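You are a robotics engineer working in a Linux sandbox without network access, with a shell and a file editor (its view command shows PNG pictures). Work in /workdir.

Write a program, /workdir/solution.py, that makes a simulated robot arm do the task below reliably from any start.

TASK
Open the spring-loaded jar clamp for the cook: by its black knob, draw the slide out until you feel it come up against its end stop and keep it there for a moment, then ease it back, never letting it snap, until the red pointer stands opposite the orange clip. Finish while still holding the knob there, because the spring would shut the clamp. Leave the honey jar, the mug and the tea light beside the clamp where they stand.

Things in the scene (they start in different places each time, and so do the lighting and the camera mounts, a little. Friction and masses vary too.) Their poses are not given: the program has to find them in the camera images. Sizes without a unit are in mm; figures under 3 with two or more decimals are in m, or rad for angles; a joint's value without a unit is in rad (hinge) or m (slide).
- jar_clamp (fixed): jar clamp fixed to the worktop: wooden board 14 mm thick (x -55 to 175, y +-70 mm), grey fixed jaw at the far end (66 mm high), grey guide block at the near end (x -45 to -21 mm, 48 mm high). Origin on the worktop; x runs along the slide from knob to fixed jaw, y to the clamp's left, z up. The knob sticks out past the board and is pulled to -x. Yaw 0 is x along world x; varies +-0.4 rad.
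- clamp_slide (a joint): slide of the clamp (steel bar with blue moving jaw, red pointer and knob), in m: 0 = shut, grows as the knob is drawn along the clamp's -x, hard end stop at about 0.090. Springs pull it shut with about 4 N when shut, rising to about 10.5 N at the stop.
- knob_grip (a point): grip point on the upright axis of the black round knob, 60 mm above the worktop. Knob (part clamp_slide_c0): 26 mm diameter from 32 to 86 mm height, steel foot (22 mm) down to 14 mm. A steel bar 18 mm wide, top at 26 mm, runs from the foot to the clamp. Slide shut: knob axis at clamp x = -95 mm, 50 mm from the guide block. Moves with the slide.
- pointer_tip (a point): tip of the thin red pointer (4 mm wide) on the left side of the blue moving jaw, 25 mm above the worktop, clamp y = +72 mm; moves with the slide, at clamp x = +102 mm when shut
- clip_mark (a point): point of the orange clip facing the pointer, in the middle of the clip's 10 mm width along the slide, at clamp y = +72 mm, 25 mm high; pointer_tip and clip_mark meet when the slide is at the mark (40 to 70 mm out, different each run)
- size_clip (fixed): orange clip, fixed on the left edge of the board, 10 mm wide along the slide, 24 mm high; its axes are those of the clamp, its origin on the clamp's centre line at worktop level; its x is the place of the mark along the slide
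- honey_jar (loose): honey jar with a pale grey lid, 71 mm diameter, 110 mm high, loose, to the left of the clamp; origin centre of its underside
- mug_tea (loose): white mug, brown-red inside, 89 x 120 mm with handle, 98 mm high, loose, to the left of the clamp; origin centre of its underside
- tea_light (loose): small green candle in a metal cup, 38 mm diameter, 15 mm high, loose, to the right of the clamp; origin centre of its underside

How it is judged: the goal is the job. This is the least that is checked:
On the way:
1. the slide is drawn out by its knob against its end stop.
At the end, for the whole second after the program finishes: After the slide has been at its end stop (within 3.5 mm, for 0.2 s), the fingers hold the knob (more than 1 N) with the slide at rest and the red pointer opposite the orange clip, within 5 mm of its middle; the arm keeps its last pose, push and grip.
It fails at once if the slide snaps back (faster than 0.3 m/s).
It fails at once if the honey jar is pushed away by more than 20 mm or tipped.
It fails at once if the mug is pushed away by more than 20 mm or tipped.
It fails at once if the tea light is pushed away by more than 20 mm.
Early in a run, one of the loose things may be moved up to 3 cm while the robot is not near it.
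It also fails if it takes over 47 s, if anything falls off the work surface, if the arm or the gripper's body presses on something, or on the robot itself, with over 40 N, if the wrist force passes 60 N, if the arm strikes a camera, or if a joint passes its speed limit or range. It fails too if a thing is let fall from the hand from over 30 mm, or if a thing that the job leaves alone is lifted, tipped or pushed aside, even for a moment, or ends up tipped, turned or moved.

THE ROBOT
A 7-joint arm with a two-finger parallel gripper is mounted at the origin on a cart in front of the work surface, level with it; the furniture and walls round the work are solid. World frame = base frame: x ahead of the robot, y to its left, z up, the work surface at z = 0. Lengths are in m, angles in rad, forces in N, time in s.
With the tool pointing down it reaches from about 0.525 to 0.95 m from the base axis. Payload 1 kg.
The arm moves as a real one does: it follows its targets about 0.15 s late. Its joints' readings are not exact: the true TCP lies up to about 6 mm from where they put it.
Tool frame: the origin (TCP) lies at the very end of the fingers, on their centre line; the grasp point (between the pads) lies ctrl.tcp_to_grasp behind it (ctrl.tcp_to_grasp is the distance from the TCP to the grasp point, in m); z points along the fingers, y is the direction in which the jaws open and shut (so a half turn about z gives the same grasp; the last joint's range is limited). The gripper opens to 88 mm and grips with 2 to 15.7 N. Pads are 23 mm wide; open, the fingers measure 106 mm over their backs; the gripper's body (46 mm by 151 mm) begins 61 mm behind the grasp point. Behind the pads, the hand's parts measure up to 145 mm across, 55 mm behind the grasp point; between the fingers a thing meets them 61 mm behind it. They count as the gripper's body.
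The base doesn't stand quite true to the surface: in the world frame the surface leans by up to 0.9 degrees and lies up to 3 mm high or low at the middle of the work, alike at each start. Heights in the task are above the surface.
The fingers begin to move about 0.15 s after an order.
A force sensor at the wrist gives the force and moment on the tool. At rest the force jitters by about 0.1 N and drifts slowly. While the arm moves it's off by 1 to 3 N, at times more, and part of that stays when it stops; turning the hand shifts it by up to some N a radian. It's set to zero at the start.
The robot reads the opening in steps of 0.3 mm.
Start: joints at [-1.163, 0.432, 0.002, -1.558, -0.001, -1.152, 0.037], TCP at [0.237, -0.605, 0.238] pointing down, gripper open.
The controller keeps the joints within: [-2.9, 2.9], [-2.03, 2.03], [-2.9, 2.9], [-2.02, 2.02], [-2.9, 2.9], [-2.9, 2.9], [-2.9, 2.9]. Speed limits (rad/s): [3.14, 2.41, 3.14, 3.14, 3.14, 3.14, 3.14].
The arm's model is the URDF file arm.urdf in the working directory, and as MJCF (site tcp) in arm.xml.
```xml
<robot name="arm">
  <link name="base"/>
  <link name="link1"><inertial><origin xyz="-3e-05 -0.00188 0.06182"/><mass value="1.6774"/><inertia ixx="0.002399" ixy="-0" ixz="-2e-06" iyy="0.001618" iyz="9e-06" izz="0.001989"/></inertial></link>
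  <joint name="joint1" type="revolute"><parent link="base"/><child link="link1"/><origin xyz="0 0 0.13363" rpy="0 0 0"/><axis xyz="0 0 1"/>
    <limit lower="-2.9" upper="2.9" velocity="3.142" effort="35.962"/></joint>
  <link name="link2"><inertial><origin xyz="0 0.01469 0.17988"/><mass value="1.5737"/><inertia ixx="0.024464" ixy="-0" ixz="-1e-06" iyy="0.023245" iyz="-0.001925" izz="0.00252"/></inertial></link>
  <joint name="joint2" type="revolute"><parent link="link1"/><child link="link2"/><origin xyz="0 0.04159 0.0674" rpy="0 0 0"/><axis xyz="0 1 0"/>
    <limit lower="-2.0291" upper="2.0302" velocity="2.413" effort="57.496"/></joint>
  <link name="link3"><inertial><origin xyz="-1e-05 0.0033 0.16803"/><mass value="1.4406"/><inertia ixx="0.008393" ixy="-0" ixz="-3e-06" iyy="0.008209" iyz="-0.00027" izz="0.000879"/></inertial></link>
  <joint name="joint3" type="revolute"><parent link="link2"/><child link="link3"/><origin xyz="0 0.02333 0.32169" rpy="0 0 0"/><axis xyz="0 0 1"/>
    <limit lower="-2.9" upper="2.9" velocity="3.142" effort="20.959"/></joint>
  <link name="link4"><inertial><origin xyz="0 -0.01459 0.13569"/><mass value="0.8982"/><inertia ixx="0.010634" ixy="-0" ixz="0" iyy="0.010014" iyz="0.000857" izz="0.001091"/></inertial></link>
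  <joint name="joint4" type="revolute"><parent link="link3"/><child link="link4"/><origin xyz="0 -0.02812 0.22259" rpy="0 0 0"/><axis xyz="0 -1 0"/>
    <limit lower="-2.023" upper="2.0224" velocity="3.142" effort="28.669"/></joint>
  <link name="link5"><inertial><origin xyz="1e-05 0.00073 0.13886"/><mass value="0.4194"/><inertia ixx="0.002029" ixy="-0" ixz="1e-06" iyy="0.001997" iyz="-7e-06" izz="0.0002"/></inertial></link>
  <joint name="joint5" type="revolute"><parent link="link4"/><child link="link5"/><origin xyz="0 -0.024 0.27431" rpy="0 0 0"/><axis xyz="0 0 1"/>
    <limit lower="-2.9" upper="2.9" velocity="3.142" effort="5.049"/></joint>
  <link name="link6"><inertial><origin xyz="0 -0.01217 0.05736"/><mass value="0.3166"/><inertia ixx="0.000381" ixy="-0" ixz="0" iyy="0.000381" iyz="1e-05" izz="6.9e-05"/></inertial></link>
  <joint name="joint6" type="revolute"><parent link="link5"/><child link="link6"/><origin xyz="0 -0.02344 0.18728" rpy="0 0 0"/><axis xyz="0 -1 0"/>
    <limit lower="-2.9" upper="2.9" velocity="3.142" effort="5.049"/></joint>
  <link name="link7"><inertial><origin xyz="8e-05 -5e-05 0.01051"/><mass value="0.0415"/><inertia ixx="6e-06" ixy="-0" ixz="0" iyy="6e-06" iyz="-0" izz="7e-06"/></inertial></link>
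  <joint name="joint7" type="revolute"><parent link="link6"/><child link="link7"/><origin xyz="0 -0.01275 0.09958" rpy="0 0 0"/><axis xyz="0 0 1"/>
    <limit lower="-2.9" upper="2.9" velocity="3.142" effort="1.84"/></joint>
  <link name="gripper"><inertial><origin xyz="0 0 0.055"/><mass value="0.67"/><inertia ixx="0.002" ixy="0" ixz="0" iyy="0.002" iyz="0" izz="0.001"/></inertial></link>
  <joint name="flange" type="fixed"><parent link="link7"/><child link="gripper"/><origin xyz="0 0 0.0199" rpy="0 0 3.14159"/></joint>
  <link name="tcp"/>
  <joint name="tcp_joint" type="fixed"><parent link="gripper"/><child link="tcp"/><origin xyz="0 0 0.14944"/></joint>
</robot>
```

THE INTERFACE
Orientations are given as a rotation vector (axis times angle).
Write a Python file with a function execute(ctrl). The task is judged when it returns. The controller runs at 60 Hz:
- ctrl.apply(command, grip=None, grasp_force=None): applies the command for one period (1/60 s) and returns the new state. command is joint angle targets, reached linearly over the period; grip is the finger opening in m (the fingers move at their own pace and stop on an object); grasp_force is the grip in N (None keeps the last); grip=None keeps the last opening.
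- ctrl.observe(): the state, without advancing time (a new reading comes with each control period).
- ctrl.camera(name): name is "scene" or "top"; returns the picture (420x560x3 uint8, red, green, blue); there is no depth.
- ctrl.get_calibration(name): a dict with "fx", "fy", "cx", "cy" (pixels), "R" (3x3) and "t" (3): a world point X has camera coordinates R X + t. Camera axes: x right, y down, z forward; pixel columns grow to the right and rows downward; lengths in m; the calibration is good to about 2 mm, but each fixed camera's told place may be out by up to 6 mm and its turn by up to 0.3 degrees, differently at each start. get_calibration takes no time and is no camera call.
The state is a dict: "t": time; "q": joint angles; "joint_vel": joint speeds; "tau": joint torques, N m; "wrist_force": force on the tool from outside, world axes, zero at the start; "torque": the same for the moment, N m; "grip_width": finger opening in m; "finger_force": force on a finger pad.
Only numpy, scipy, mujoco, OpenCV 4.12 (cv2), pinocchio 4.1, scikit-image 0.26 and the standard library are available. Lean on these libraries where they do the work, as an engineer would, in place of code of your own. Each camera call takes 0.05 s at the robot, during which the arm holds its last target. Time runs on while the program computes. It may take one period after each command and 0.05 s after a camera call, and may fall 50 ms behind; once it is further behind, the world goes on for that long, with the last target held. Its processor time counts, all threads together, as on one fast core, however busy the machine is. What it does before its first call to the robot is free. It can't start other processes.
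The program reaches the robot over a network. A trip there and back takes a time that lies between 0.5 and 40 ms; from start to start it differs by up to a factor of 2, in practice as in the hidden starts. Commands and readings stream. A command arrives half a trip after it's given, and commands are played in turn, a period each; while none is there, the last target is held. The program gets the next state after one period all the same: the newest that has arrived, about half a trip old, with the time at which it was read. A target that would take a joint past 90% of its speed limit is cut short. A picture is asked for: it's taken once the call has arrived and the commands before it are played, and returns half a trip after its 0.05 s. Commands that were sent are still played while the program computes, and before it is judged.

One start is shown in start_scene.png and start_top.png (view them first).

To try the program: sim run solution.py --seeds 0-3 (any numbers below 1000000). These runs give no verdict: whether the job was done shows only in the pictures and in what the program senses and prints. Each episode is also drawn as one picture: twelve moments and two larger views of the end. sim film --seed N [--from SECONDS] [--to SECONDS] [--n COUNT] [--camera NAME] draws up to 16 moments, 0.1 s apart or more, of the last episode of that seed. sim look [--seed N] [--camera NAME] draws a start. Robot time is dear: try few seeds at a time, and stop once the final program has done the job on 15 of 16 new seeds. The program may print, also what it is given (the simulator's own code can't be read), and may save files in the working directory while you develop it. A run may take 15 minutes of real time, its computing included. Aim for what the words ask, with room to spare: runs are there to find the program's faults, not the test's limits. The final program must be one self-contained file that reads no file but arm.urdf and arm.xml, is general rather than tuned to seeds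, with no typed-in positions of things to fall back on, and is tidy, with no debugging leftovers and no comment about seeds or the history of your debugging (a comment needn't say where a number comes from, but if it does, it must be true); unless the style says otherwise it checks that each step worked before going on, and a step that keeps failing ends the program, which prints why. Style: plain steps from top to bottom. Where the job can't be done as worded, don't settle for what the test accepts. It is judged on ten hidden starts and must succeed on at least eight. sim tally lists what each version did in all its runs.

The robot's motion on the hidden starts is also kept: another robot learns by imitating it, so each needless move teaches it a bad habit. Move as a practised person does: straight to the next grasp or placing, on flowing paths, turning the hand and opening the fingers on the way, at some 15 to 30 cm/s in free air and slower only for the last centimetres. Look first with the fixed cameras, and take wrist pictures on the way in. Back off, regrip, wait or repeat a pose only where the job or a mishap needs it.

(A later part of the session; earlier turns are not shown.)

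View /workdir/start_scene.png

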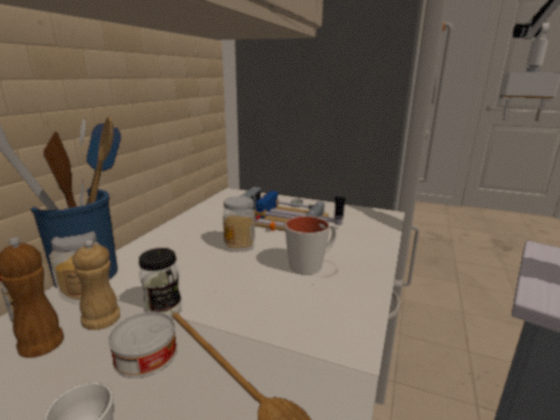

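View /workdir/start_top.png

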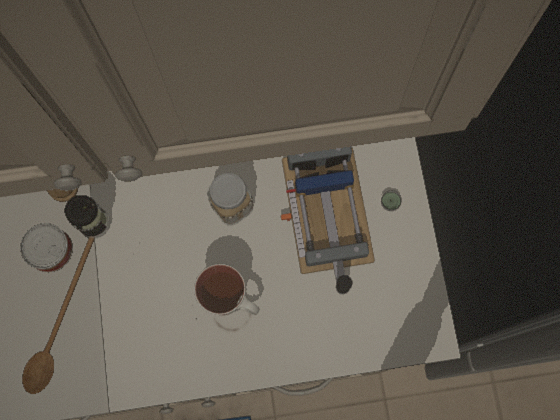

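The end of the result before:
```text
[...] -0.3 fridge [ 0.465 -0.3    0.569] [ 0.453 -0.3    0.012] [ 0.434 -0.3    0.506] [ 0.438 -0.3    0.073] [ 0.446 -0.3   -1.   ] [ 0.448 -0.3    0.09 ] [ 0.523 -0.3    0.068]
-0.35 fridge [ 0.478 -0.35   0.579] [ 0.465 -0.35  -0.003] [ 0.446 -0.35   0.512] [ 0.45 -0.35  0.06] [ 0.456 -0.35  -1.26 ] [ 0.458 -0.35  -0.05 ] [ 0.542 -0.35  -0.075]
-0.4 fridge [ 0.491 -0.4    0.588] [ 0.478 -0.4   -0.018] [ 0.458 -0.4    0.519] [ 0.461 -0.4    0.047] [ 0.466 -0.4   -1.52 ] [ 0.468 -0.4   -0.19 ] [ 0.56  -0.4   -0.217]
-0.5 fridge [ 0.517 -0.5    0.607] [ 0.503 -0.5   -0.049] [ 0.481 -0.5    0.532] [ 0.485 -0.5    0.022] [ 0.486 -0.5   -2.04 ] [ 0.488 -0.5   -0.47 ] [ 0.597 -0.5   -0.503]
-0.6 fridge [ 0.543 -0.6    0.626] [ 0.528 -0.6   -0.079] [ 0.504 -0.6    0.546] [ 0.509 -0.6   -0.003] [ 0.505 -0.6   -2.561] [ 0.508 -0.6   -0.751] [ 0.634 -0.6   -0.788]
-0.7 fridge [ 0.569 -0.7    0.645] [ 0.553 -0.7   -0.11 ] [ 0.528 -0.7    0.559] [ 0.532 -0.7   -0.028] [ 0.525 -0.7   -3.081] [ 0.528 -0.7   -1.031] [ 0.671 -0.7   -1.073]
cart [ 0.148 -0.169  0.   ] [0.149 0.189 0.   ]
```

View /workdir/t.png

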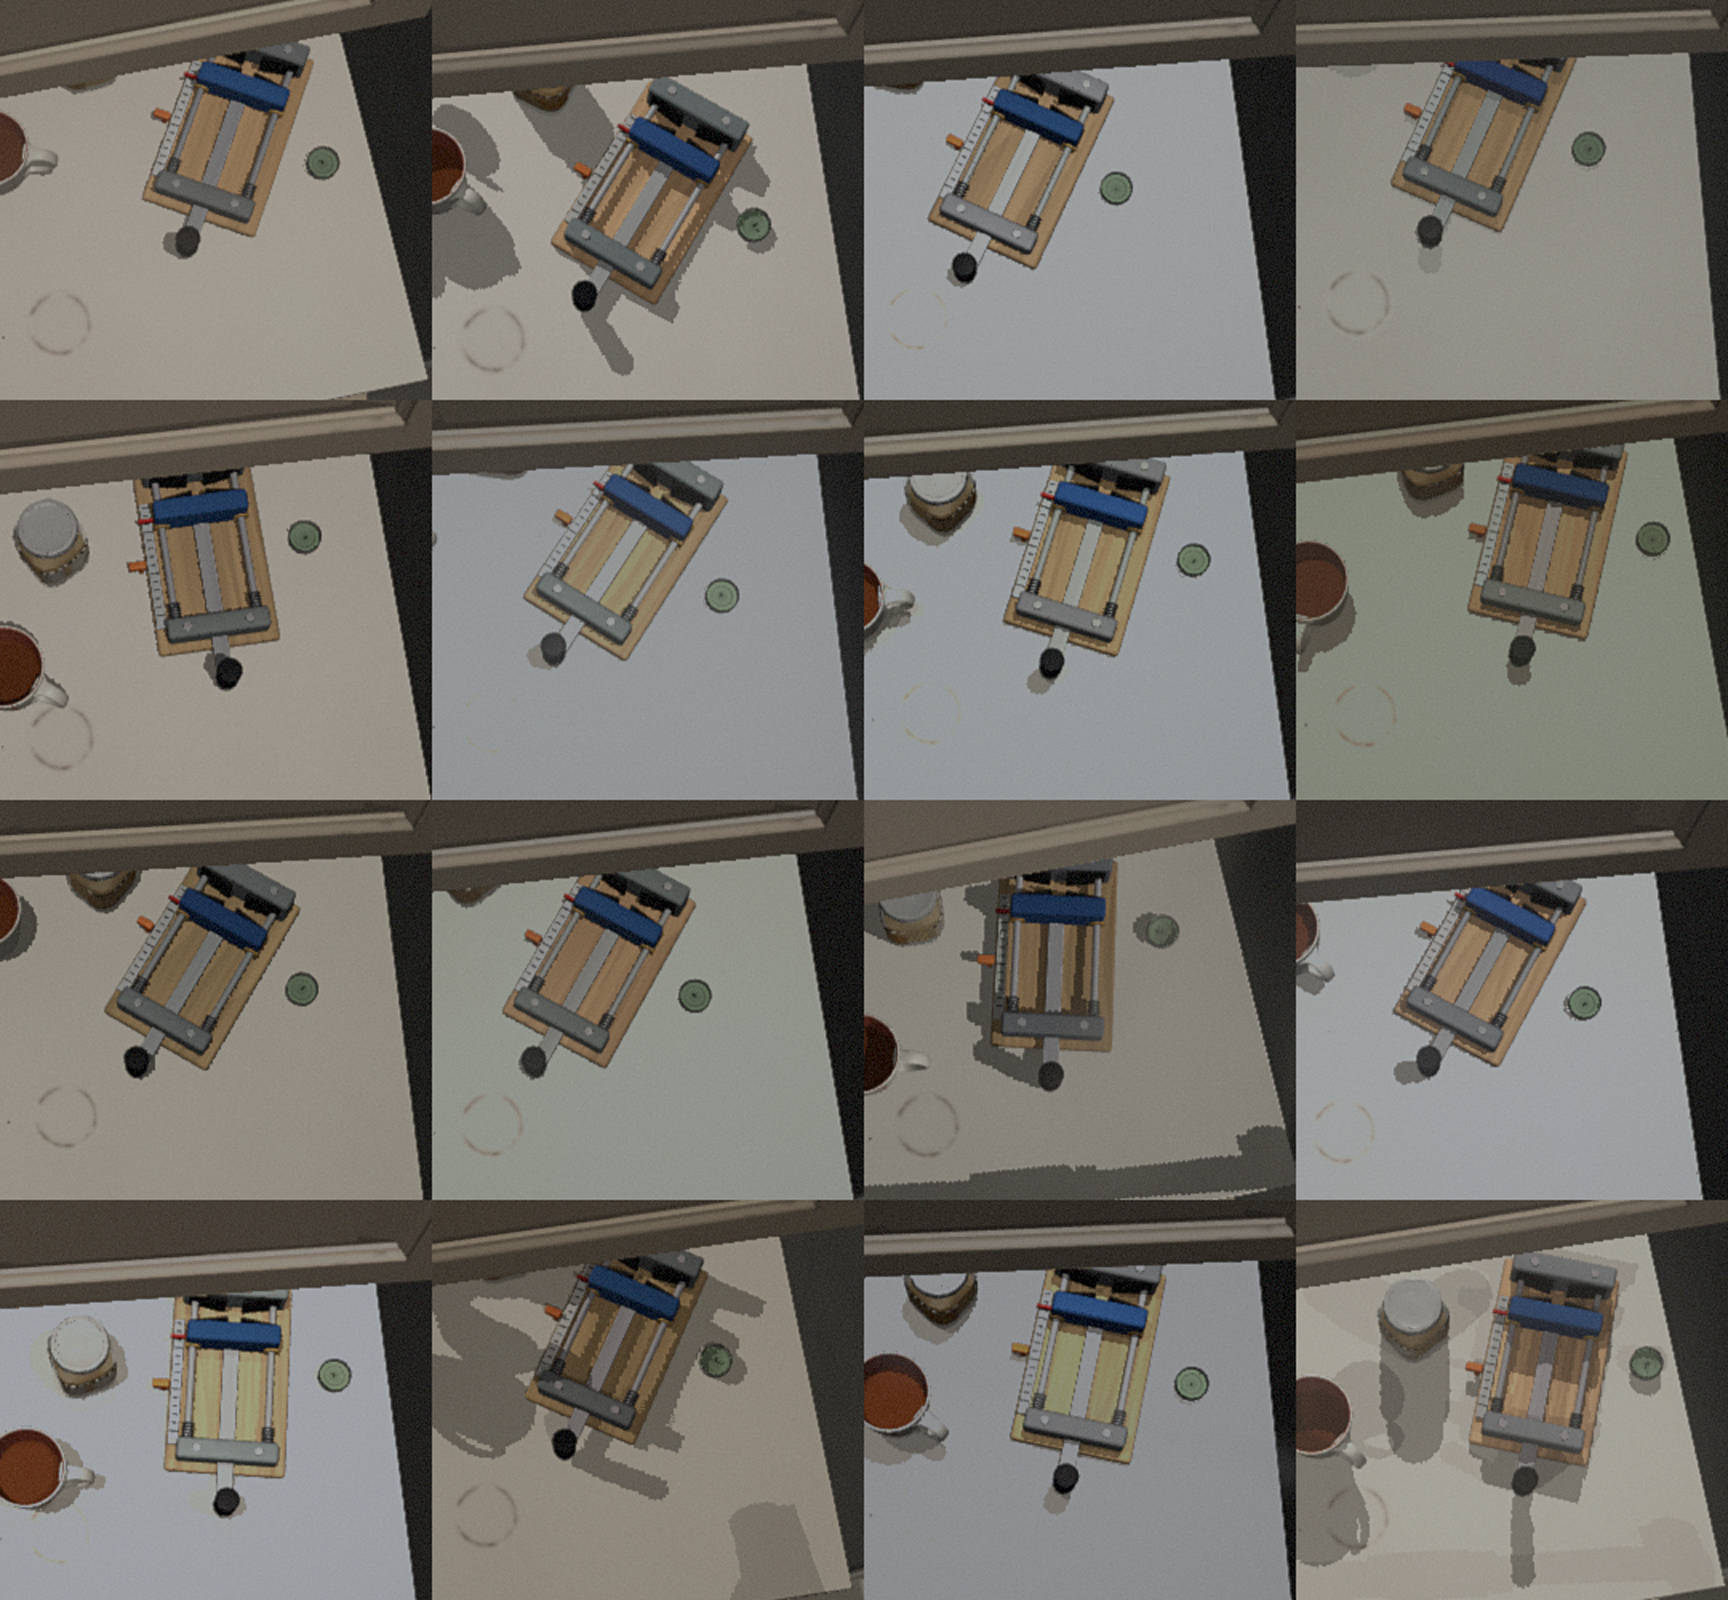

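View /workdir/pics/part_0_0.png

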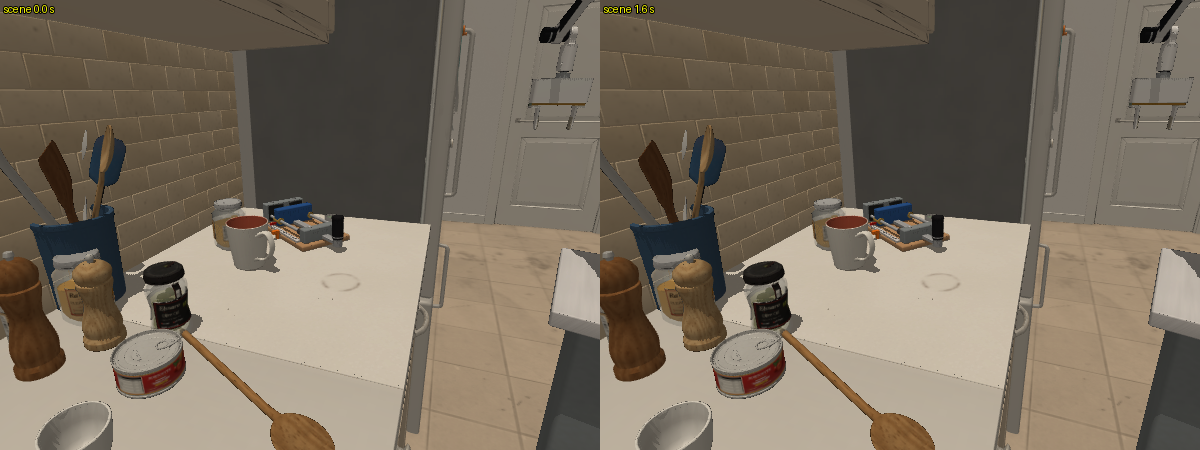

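```bash
cd /workdir; mkdir -p looks; for s in $(seq 100 159); do for c in top scene; do f=$(sim look --seed $s --camera $c | awk '{print $2}'); mv $f looks/${c}_$s.png; done; done; ls looks | wc -l
cat > v4.py <<'E'
import cv2,numpy as np
T=[];S=[]
for s in range(100,124):
    im=cv2.imread(f'looks/top_{s}.png')[110:330,240:440]
    f=cv2.GaussianBlur(im.astype(np.float32),(0,0),.7)
    w=np.median(f[170:].reshape(-1,3),0); f=f/w
    b,g,r=cv2.split(f)
    o=np.clip((r-g)/(r+g+b+.1)*900,0,255).astype(np.uint8)
    T.append(np.hstack([im,cv2.cvtColor(o,cv2.COLOR_GRAY2BGR)]))
    S.append(cv2.resize(cv2.imread(f'looks/scene_{s}.png')[160:280,220:400],None,fx=2,fy=2,interpolation=cv2.INTER_CUBIC))
cv2.imwrite('t.png',np.vstack([np.hstack(T[i:i+4]) for i in range(0,24,4)]))
cv2.imwrite('s.png',np.vstack([np.hstack(S[i:i+4]) for i in range(0,24,4)]))
E
python v4.py
```

View /workdir/t.png

View /workdir/s.png

```text
120
```

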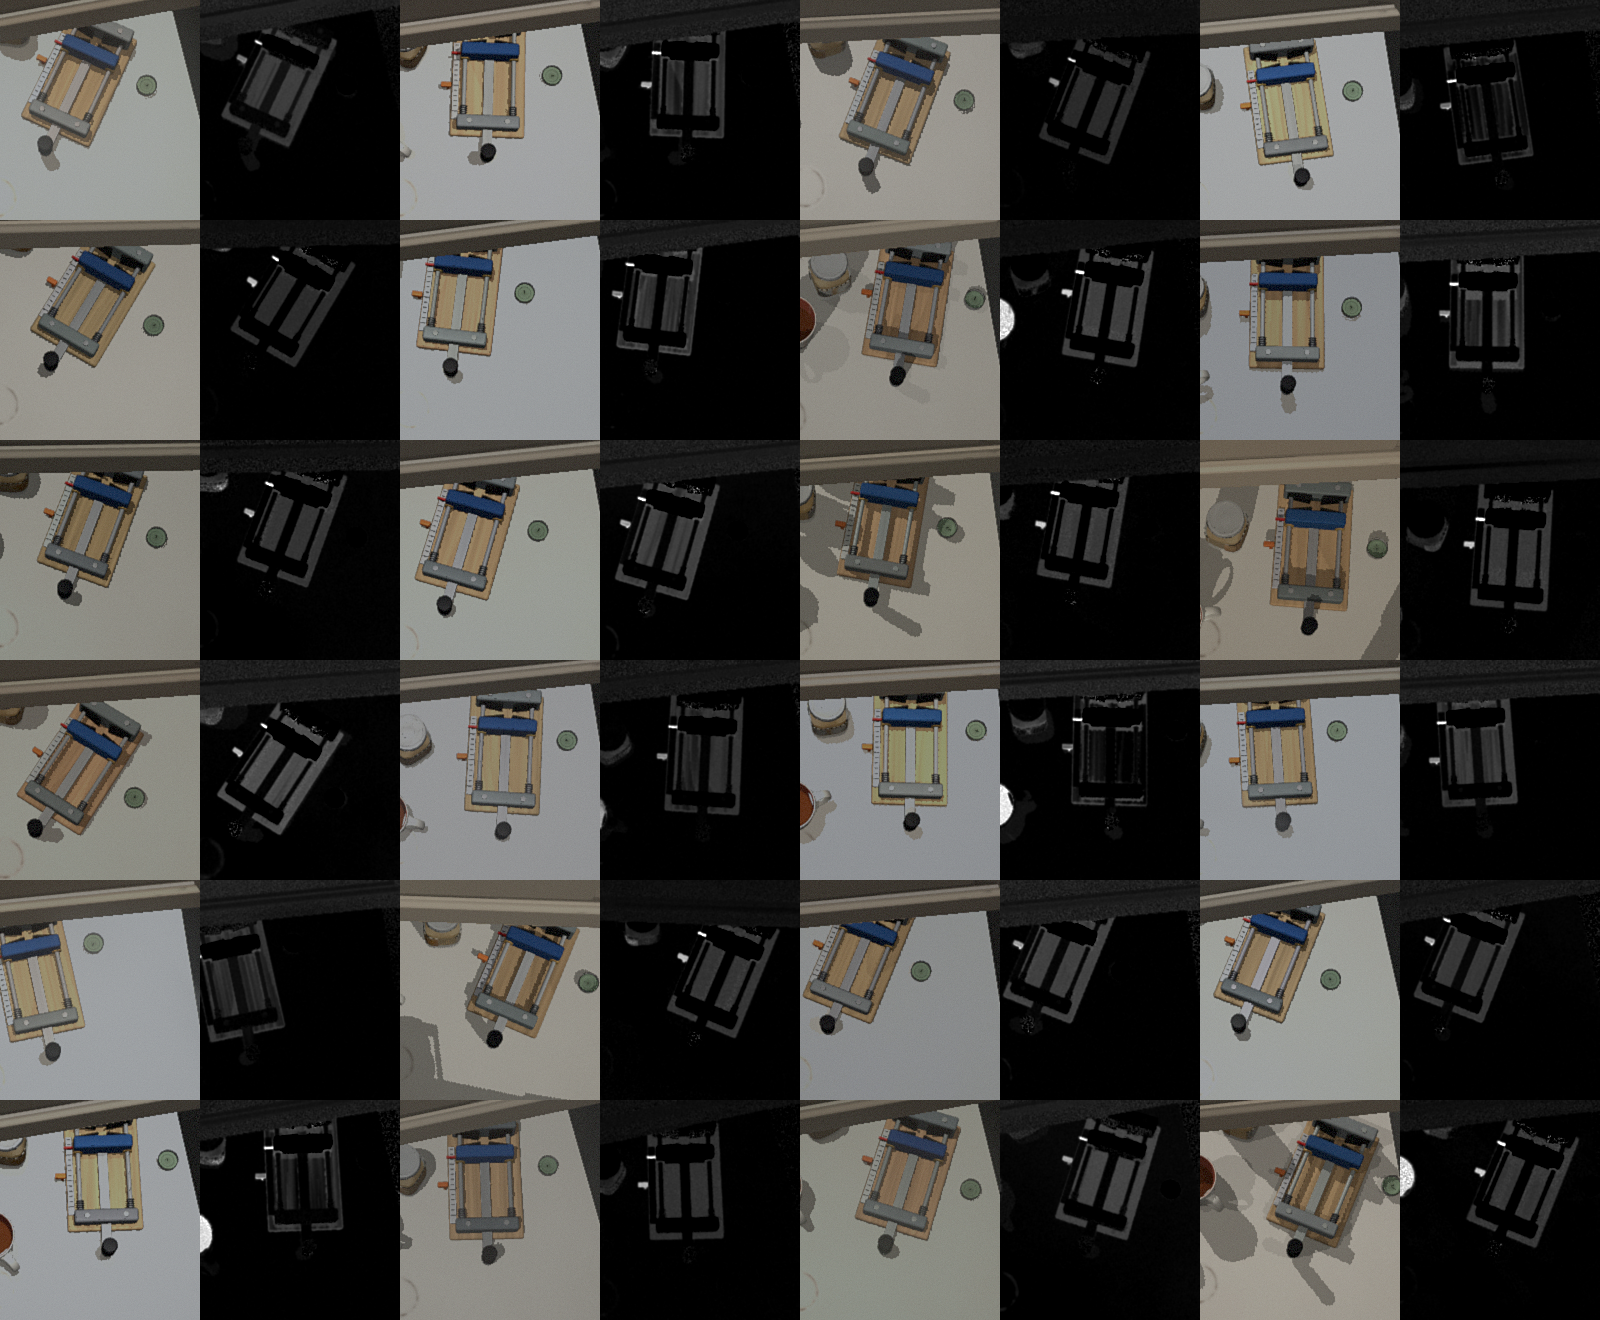

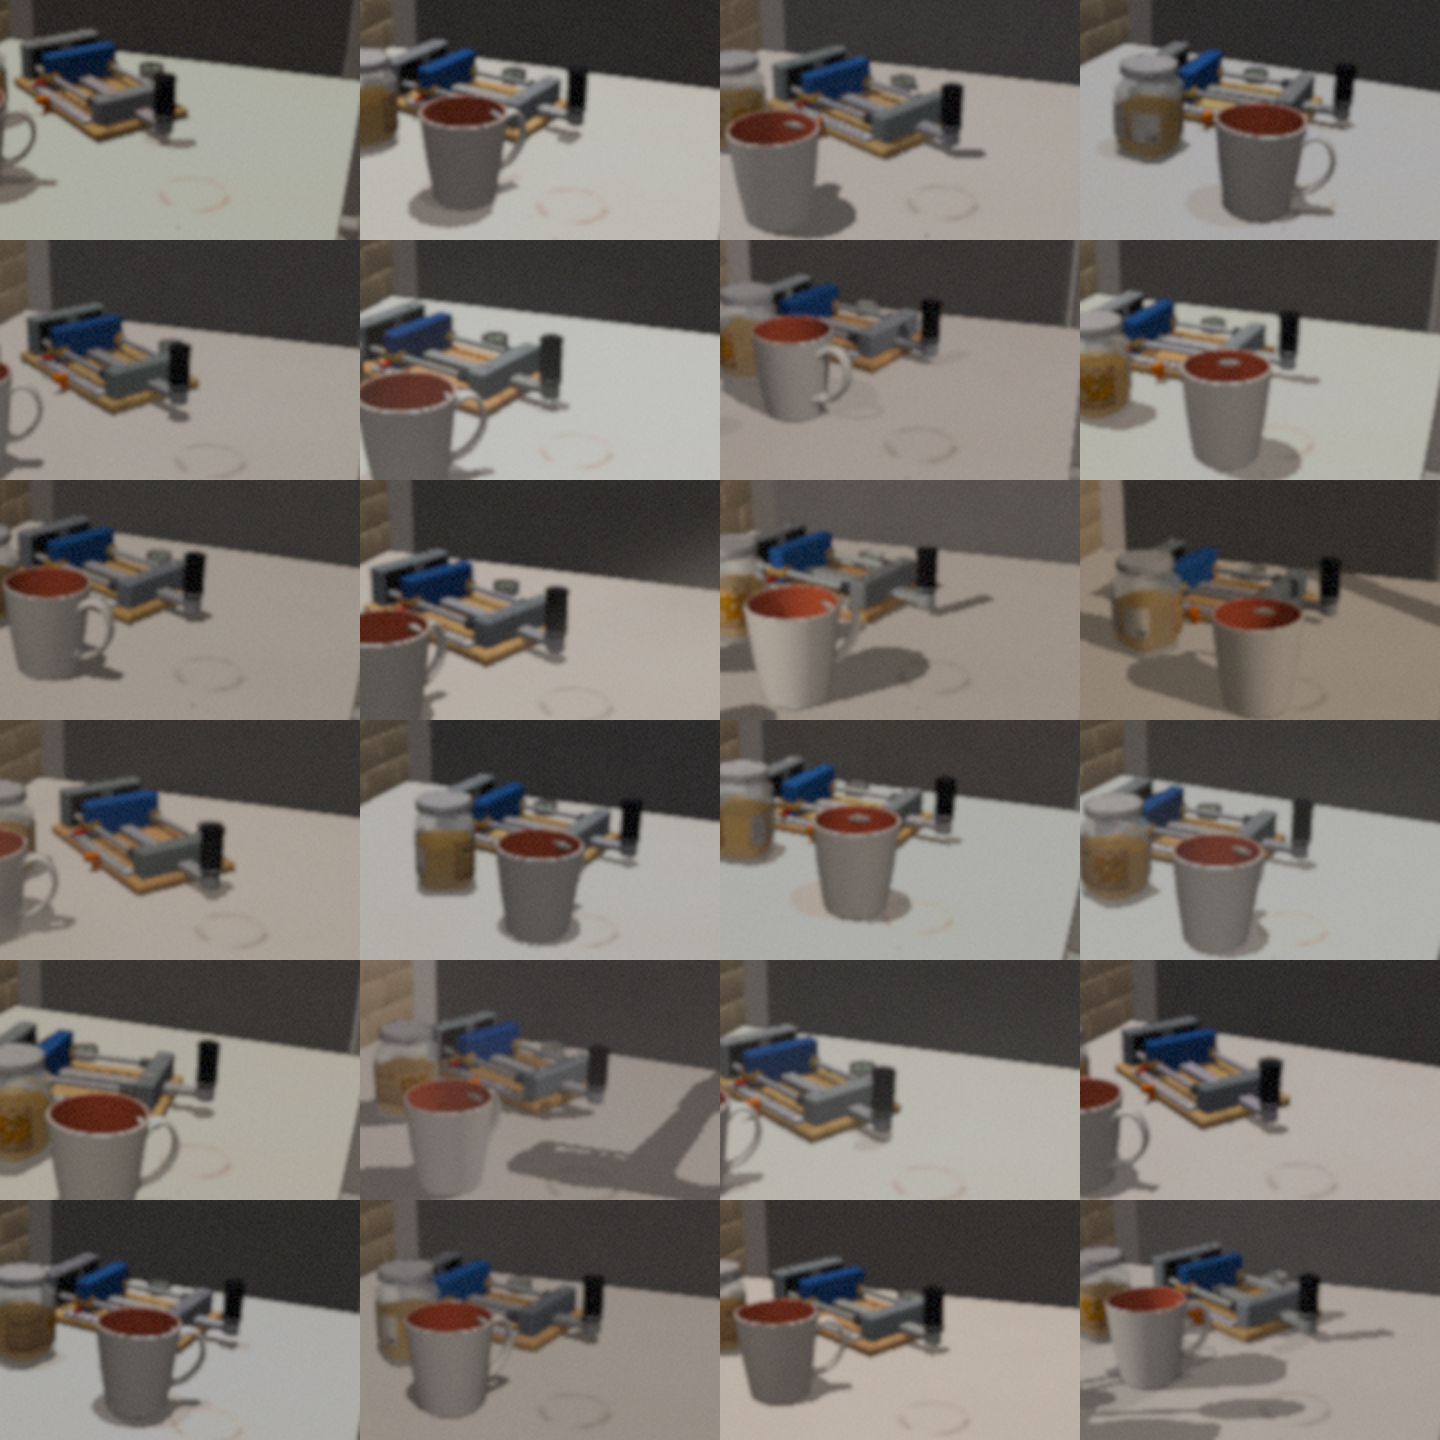

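```bash
cd /workdir; cat > vis.py <<'E'
import cv2, numpy as np
from scipy.ndimage import map_coordinates, gaussian_filter1d
from scipy.optimize import minimize

def project(cal, pts):
    c = np.asarray(pts) @ cal["R"].T + cal["t"]
    return np.stack([cal["fx"] * c[..., 0] / c[..., 2] + cal["cx"], cal["fy"] * c[..., 1] / c[..., 2] + cal["cy"]], -1)
def on_plane(cal, px, z):
    eye = -cal["R"].T @ cal["t"]
    ray = cal["R"].T @ [(px[0] - cal["cx"]) / cal["fx"], (px[1] - cal["cy"]) / cal["fy"], 1.0]
    return eye + ray * (z - eye[2]) / ray[2]
def sample(ch, cal, pts):
    uv = project(cal, pts)
    return map_coordinates(ch, [uv[..., 1], uv[..., 0]], order=1, mode="nearest")
def to_world(pose, pts):
    x,y,yaw = (np.asarray(v)[...,None] for v in pose) if np.ndim(pose[0]) else pose
    c,s=np.cos(yaw),np.sin(yaw); pts=np.asarray(pts)
    return np.stack(np.broadcast_arrays(x+c*pts[...,0]-s*pts[...,1], y+s*pts[...,0]+c*pts[...,1], pts[...,2]),-1)
def grid(xs,ys,zs):
    return np.stack(np.meshgrid(xs,ys,zs,indexing='ij'),-1).reshape(-1,3)/1000.
def channels(img):
    f=cv2.GaussianBlur(img.astype(np.float32),(0,0),.7)
    px=f[::6,::6].reshape(-1,3); br=px.sum(1)
    f/=np.median(px[br>np.percentile(br,75)],0)
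    r,g,b=cv2.split(f); s=r+g+b+.15
    return dict(warm=(r-b)/s, red=(r-g)/s, light=(r+g+b)/3)
def find(img,cal):
    ch=channels(img)
    blue=cv2.morphologyEx((ch['warm']<-.14).astype(np.uint8),cv2.MORPH_OPEN,np.ones((5,5),np.uint8))
    n,_,st,cen=cv2.connectedComponentsWithStats(blue)
    k=1+np.argmax(st[1:,4])
    jaw=on_plane(cal,cen[k],.05)
    wood=np.clip(ch['warm'],0,.15)
    xs=np.arange(0,71,14)
    W=np.vstack([grid(xs,[-65,-30,-18,18,30],[14]),grid([-51],[-60,-40,-20,20,40,60],[10])])
    N=np.vstack([grid(xs,[-78,0],[20]),grid([-64],[-60,-40,-20,20,40,60],[0]),grid([-33],[-45,-15,15,45],[48]),grid([-45,-30,-15],[78],[0])])
    yaw,dx,dy=grid(np.arange(-520,521,40),np.arange(-124,-79,4),np.arange(-28,29,4)).T
    P=(jaw[0]+np.cos(yaw)*dx-np.sin(yaw)*dy,jaw[1]+np.sin(yaw)*dx+np.cos(yaw)*dy,yaw)
    sc=sample(wood,cal,to_world(P,W)).mean(1)-sample(wood,cal,to_world(P,N)).mean(1)
    i=sc.argmax(); p0=np.array([v[i] for v in P])
    xs=np.arange(-5,76,4); ys=np.r_[-62:-15:3,17:64:3]
    xr=np.arange(-48,90,4)
    I=np.vstack([grid(xr,[-68],[14]),grid(xs,[-11,11],[26]),grid([-53],ys,[0])])
    O=np.vstack([grid(xr,[-72],[14]),grid(xs,[-7,7],[26]),grid([-57],ys,[0])])
    def cost(p): return (sample(ch['warm'],cal,to_world(p,O))-sample(ch['warm'],cal,to_world(p,I))).mean()
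    r=minimize(cost,p0,method='Nelder-Mead',options=dict(initial_simplex=p0+np.vstack([np.zeros(3),np.diag([.003,.003,.03])]),xatol=1e-4,fatol=1e-4))
    return r.x,sc[i],-r.fun,st[k,4],ch,p0
if __name__=='__main__':
    import pickle,glob,time
    D=[pickle.load(open(f,'rb')) for f in sorted(glob.glob('data/p*.pkl'))]
    def rect(img,cal,p,z,xs,ys):
        g=grid(xs,ys,[z]).reshape(len(xs),len(ys),3); uv=project(cal,to_world(p,g)).astype(np.float32)
        return cv2.remap(img.astype(np.float32),uv[...,0],uv[...,1],cv2.INTER_CUBIC)[::-1,::-1,::-1].clip(0,255)
    o=[]
    for d in D:
        img=np.mean(d['top'],0);cal=d['top_cal'];t=time.process_time()
        p,a,b,n,ch,p0=find(img,cal);print(p.round(4),(p-p0).round(4),a,b,n,time.process_time()-t, to_world(p,np.array([-.095,0,.06])))
        im=np.ascontiguousarray(rect(img,cal,p,25,np.arange(-120,130,.25),np.arange(-10,100,.25))*1.5).clip(0,255).astype(np.uint8)
        for x,y in[(102,72),(-95,0)]+[(x,95) for x in range(25,70,5)]: cv2.circle(im,(int((100-y)*4),int((130-x)*4)),2,(0,255,0),-1)
        o.append(im)
    cv2.imwrite('t.png',np.hstack(o))
    o=[]
    for s in range(100,160):
        img=cv2.imread(f'looks/top_{s}.png')[:,:,::-1]
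        p,a,b,n,ch,p0=find(img,cal); k=to_world(p,np.array([-.095,0,.06]))
        print(s,k.round(3),p[2].round(2),(p-p0).round(3),a.round(3),round(b,3),n,sample(ch['light'],cal,k[None]).round(2))
        o.append(rect(img,cal,p,14,np.arange(-120,130,1.5),np.arange(-100,100,1.5)))
    cv2.imwrite('s.png',np.vstack([np.hstack(o[i:i+12]) for i in range(0,60,12)]))
E
python vis.py
```

View /workdir/t.png

View /workdir/s.png

```text
[0.6268 0.0966 0.0681] [-0.0006  0.0015 -0.0119] 0.12010282 0.10979517549276352 947 0.16190151500000005 [0.53200384 0.09011042 0.06      ]
[0.65   0.2046 0.3583] [ 0.0049 -0.0019 -0.0017] 0.13113521 0.08584941923618317 984 0.07495427900000018 [0.56107699 0.17129505 0.06      ]
[ 0.6579  0.104  -0.3912] [-0.002  -0.0049  0.0088] 0.12591393 0.1165589764714241 988 0.07960975399999981 [0.57004157 0.14019048 0.06      ]
[ 0.6407  0.1094 -0.3279] [ 0.0021 -0.0051 -0.0079] 0.13348055 0.11423321813344955 921 0.07146117800000029 [0.55071605 0.13995849 0.06      ]
100 [0.565 0.195 0.06 ] -0.29 [-0.001 -0.     0.025] 0.128 0.093 587 [0.45]
101 [0.562 0.12  0.06 ] 0.1 [ 0.001 -0.001  0.019] 0.131 0.115 906 [0.22]
102 [0.533 0.153 0.06 ] -0.23 [-0.001 -0.002  0.047] 0.107 0.096 765 [0.34]
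103 [0.522 0.09  0.06 ] 0.27 [ 0.002  0.003 -0.01 ] 0.112 0.102 907 [0.26]
104 [0.574 0.185 0.06 ] -0.39 [-0.002  0.004  0.005] 0.121 0.108 987 [0.21]
105 [0.564 0.185 0.06 ] 0.02 [ 0.003  0.002 -0.02 ] 0.134 0.122 897 [0.28]
106 [0.558 0.101 0.06 ] -0.03 [ 0.002 -0.005  0.005] 0.137 0.123 995 [0.11]
107 [0.541 0.116 0.06 ] 0.12 [-0.    -0.     0.045] 0.136 0.124 935 [0.2]
108 [0.564 0.159 0.06 ] -0.22 [ 0.002  0.001 -0.02 ] 0.135 0.12 965 [0.16]
109 [0.529 0.191 0.06 ] -0.14 [0.001 0.002 0.018] 0.138 0.123 954 [0.29]
110 [0.55  0.147 0.06 ] -0.04 [ 0.003 -0.004 -0.001] 0.128 0.113 981 [0.11]
111 [0.509 0.073 0.06 ] 0.06 [ 0.    -0.003  0.021] 0.13 0.113 986 [0.12]
112 [0.521 0.206 0.06 ] -0.43 [-0.     0.003  0.007] 0.147 0.126 932 [0.12]
113 [0.536 0.09  0.06 ] 0.07 [-0.002 -0.003 -0.047] 0.125 0.106 713 [0.35]
114 [0.553 0.075 0.06 ] 0.11 [0.002 0.    0.029] 0.112 0.103 934 [0.25]
115 [0.546 0.126 0.06 ] 0.2 [ 0.002  0.001 -0.003] 0.143 0.119 928 [0.4]
116 [0.521 0.176 0.06 ] 0.35 [0.    0.001 0.028] 0.118 0.1 655 [0.37]
117 [0.554 0.106 0.06 ] -0.27 [ 0.    -0.001  0.052] 0.127 0.112 948 [0.09]
118 [0.563 0.227 0.06 ] -0.25 [-0.002  0.    -0.01 ] 0.147 0.131 691 [0.18]
119 [0.574 0.205 0.06 ] -0.24 [ 0.003 -0.    -0.002] 0.13 0.081 918 [0.32]
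120 [0.578 0.088 0.06 ] 0.19 [0.002 0.002 0.027] 0.125 0.036 935 [0.34]
121 [0.559 0.117 0.06 ] 0.16 [-0.002 -0.    -0.037] 0.111 0.093 873 [0.29]
122 [0.578 0.124 0.06 ] -0.17 [ 0.001 -0.001  0.031] 0.123 0.099 629 [0.39]
123 [0.573 0.108 0.06 ] -0.26 [-0.001  0.002 -0.02 ] 0.13 0.111 983 [0.11]
124 [0.537 0.15  0.06 ] 0.12 [ 0.004  0.001 -0.005] 0.126 0.114 959 [0.26]
125 [0.576 0.157 0.06 ] -0.42 [0.003 0.    0.023] 0.123 0.107 603 [0.4]
126 [0.539 0.169 0.06 ] 0.45 [ 0.    -0.001  0.047] 0.142 0.117 947 [0.18]
127 [0.528 0.072 0.06 ] 0.23 [ 0.001 -0.003 -0.007] 0.127 0.114 855 [0.3]
128 [0.575 0.146 0.06 ] -0.04 [-0.002  0.    -0.004] 0.132 0.118 974 [0.14]
129 [0.531 0.074 0.06 ] 0.33 [ 0.    -0.001  0.015] 0.127 0.114 970 [0.16]
130 [0.571 0.1   0.06 ] 0.02 [ 0.002  0.003 -0.023] 0.136 0.12 935 [0.22]
131 [0.573 0.173 0.06 ] -0.33 [ 0.001  0.001 -0.012] 0.146 0.127 924 [0.21]
132 [0.546 0.163 0.06 ] 0.33 [-0.001 -0.001  0.012] 0.131 0.111 944 [0.15]
133 [0.565 0.131 0.06 ] 0.09 [ 0.001 -0.    -0.031] 0.129 0.107 631 [0.21]
134 [0.545 0.112 0.06 ] 0.12 [ 0.001 -0.002 -0.041] 0.126 0.108 835 [0.29]
135 [0.568 0.077 0.06 ] 0.36 [-0.    -0.001  0.035] 0.13 0.11 829 [0.17]
136 [0.529 0.11  0.06 ] -0.18 [-0.004 -0.001 -0.017] 0.126 0.104 902 [0.48]
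137 [0.574 0.094 0.06 ] 0.1 [-0.003  0.001  0.017] 0.139 0.14 939 [0.26]
138 [0.547 0.146 0.06 ] 0.37 [-0.    -0.001 -0.026] 0.107 0.094 648 [0.39]
139 [0.523 0.185 0.06 ] -0.43 [ 0.002 -0.     0.005] 0.126 0.113 861 [0.23]
140 [0.561 0.197 0.06 ] -0.25 [-0.    -0.004 -0.006] 0.128 0.112 1005 [0.13]
141 [0.538 0.241 0.06 ] -0.21 [-0.003 -0.002 -0.012] 0.128 0.11 965 [0.14]
142 [0.514 0.071 0.06 ] 0.38 [ 0.003 -0.003  0.016] 0.144 0.121 689 [0.26]
143 [0.553 0.19  0.06 ] 0.08 [-0.002 -0.003 -0.005] 0.121 0.106 723 [0.3]
144 [0.564 0.117 0.06 ] -0.29 [ 0.001 -0.004 -0.008] 0.116 0.097 650 [0.37]
145 [0.576 0.143 0.06 ] -0.22 [-0.001 -0.001  0.018] 0.141 0.133 936 [0.18]
146 [0.567 0.13  0.06 ] -0.08 [ 0.    -0.004  0.003] 0.109 0.094 672 [0.29]
147 [0.561 0.179 0.06 ] 0.14 [0.    0.001 0.022] 0.141 0.122 725 [0.18]
148 [0.555 0.129 0.06 ] 0.01 [-0.    -0.001  0.013] 0.136 0.117 959 [0.21]
149 [0.509 0.105 0.06 ] 0.1 [ 0.003 -0.002 -0.018] 0.141 0.125 920 [0.18]
150 [0.516 0.208 0.06 ] -0.21 [ 0.003 -0.001 -0.008] 0.139 0.125 909 [0.24]
151 [0.557 0.101 0.06 ] 0.08 [ 0.002 -0.003 -0.005] 0.114 0.099 903 [0.34]
152 [0.532 0.105 0.06 ] 0.01 [ 0.001 -0.001 -0.028] 0.136 0.129 935 [0.21]
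153 [0.565 0.131 0.06 ] 0.28 [ 0.001 -0.004  0.039] 0.124 0.106 731 [0.28]
154 [0.547 0.185 0.06 ] -0.22 [-0.001 -0.002  0.062] 0.124 0.107 967 [0.12]
155 [0.536 0.189 0.06 ] 0.05 [0.    0.002 0.012] 0.114 0.106 952 [0.25]
156 [0.523 0.103 0.06 ] -0.36 [-0.002 -0.004 -0.   ] 0.122 0.106 960 [0.11]
157 [0.533 0.22  0.06 ] -0.18 [-0.001  0.002  0.023] 0.128 0.033 947 [0.14]
158 [0.557 0.185 0.06 ] 0.03 [ 0.    -0.002  0.027] 0.103 0.088 620 [0.39]
159 [0.551 0.16  0.06 ] -0.24 [-0.001 -0.004  0.002] 0.141 0.128 910 [0.24]
[ WARN:0@6.862] global loadsave.cpp:1063 imwrite_ Unsupported depth image for selected encoder is fallbacked to CV_8U.
```

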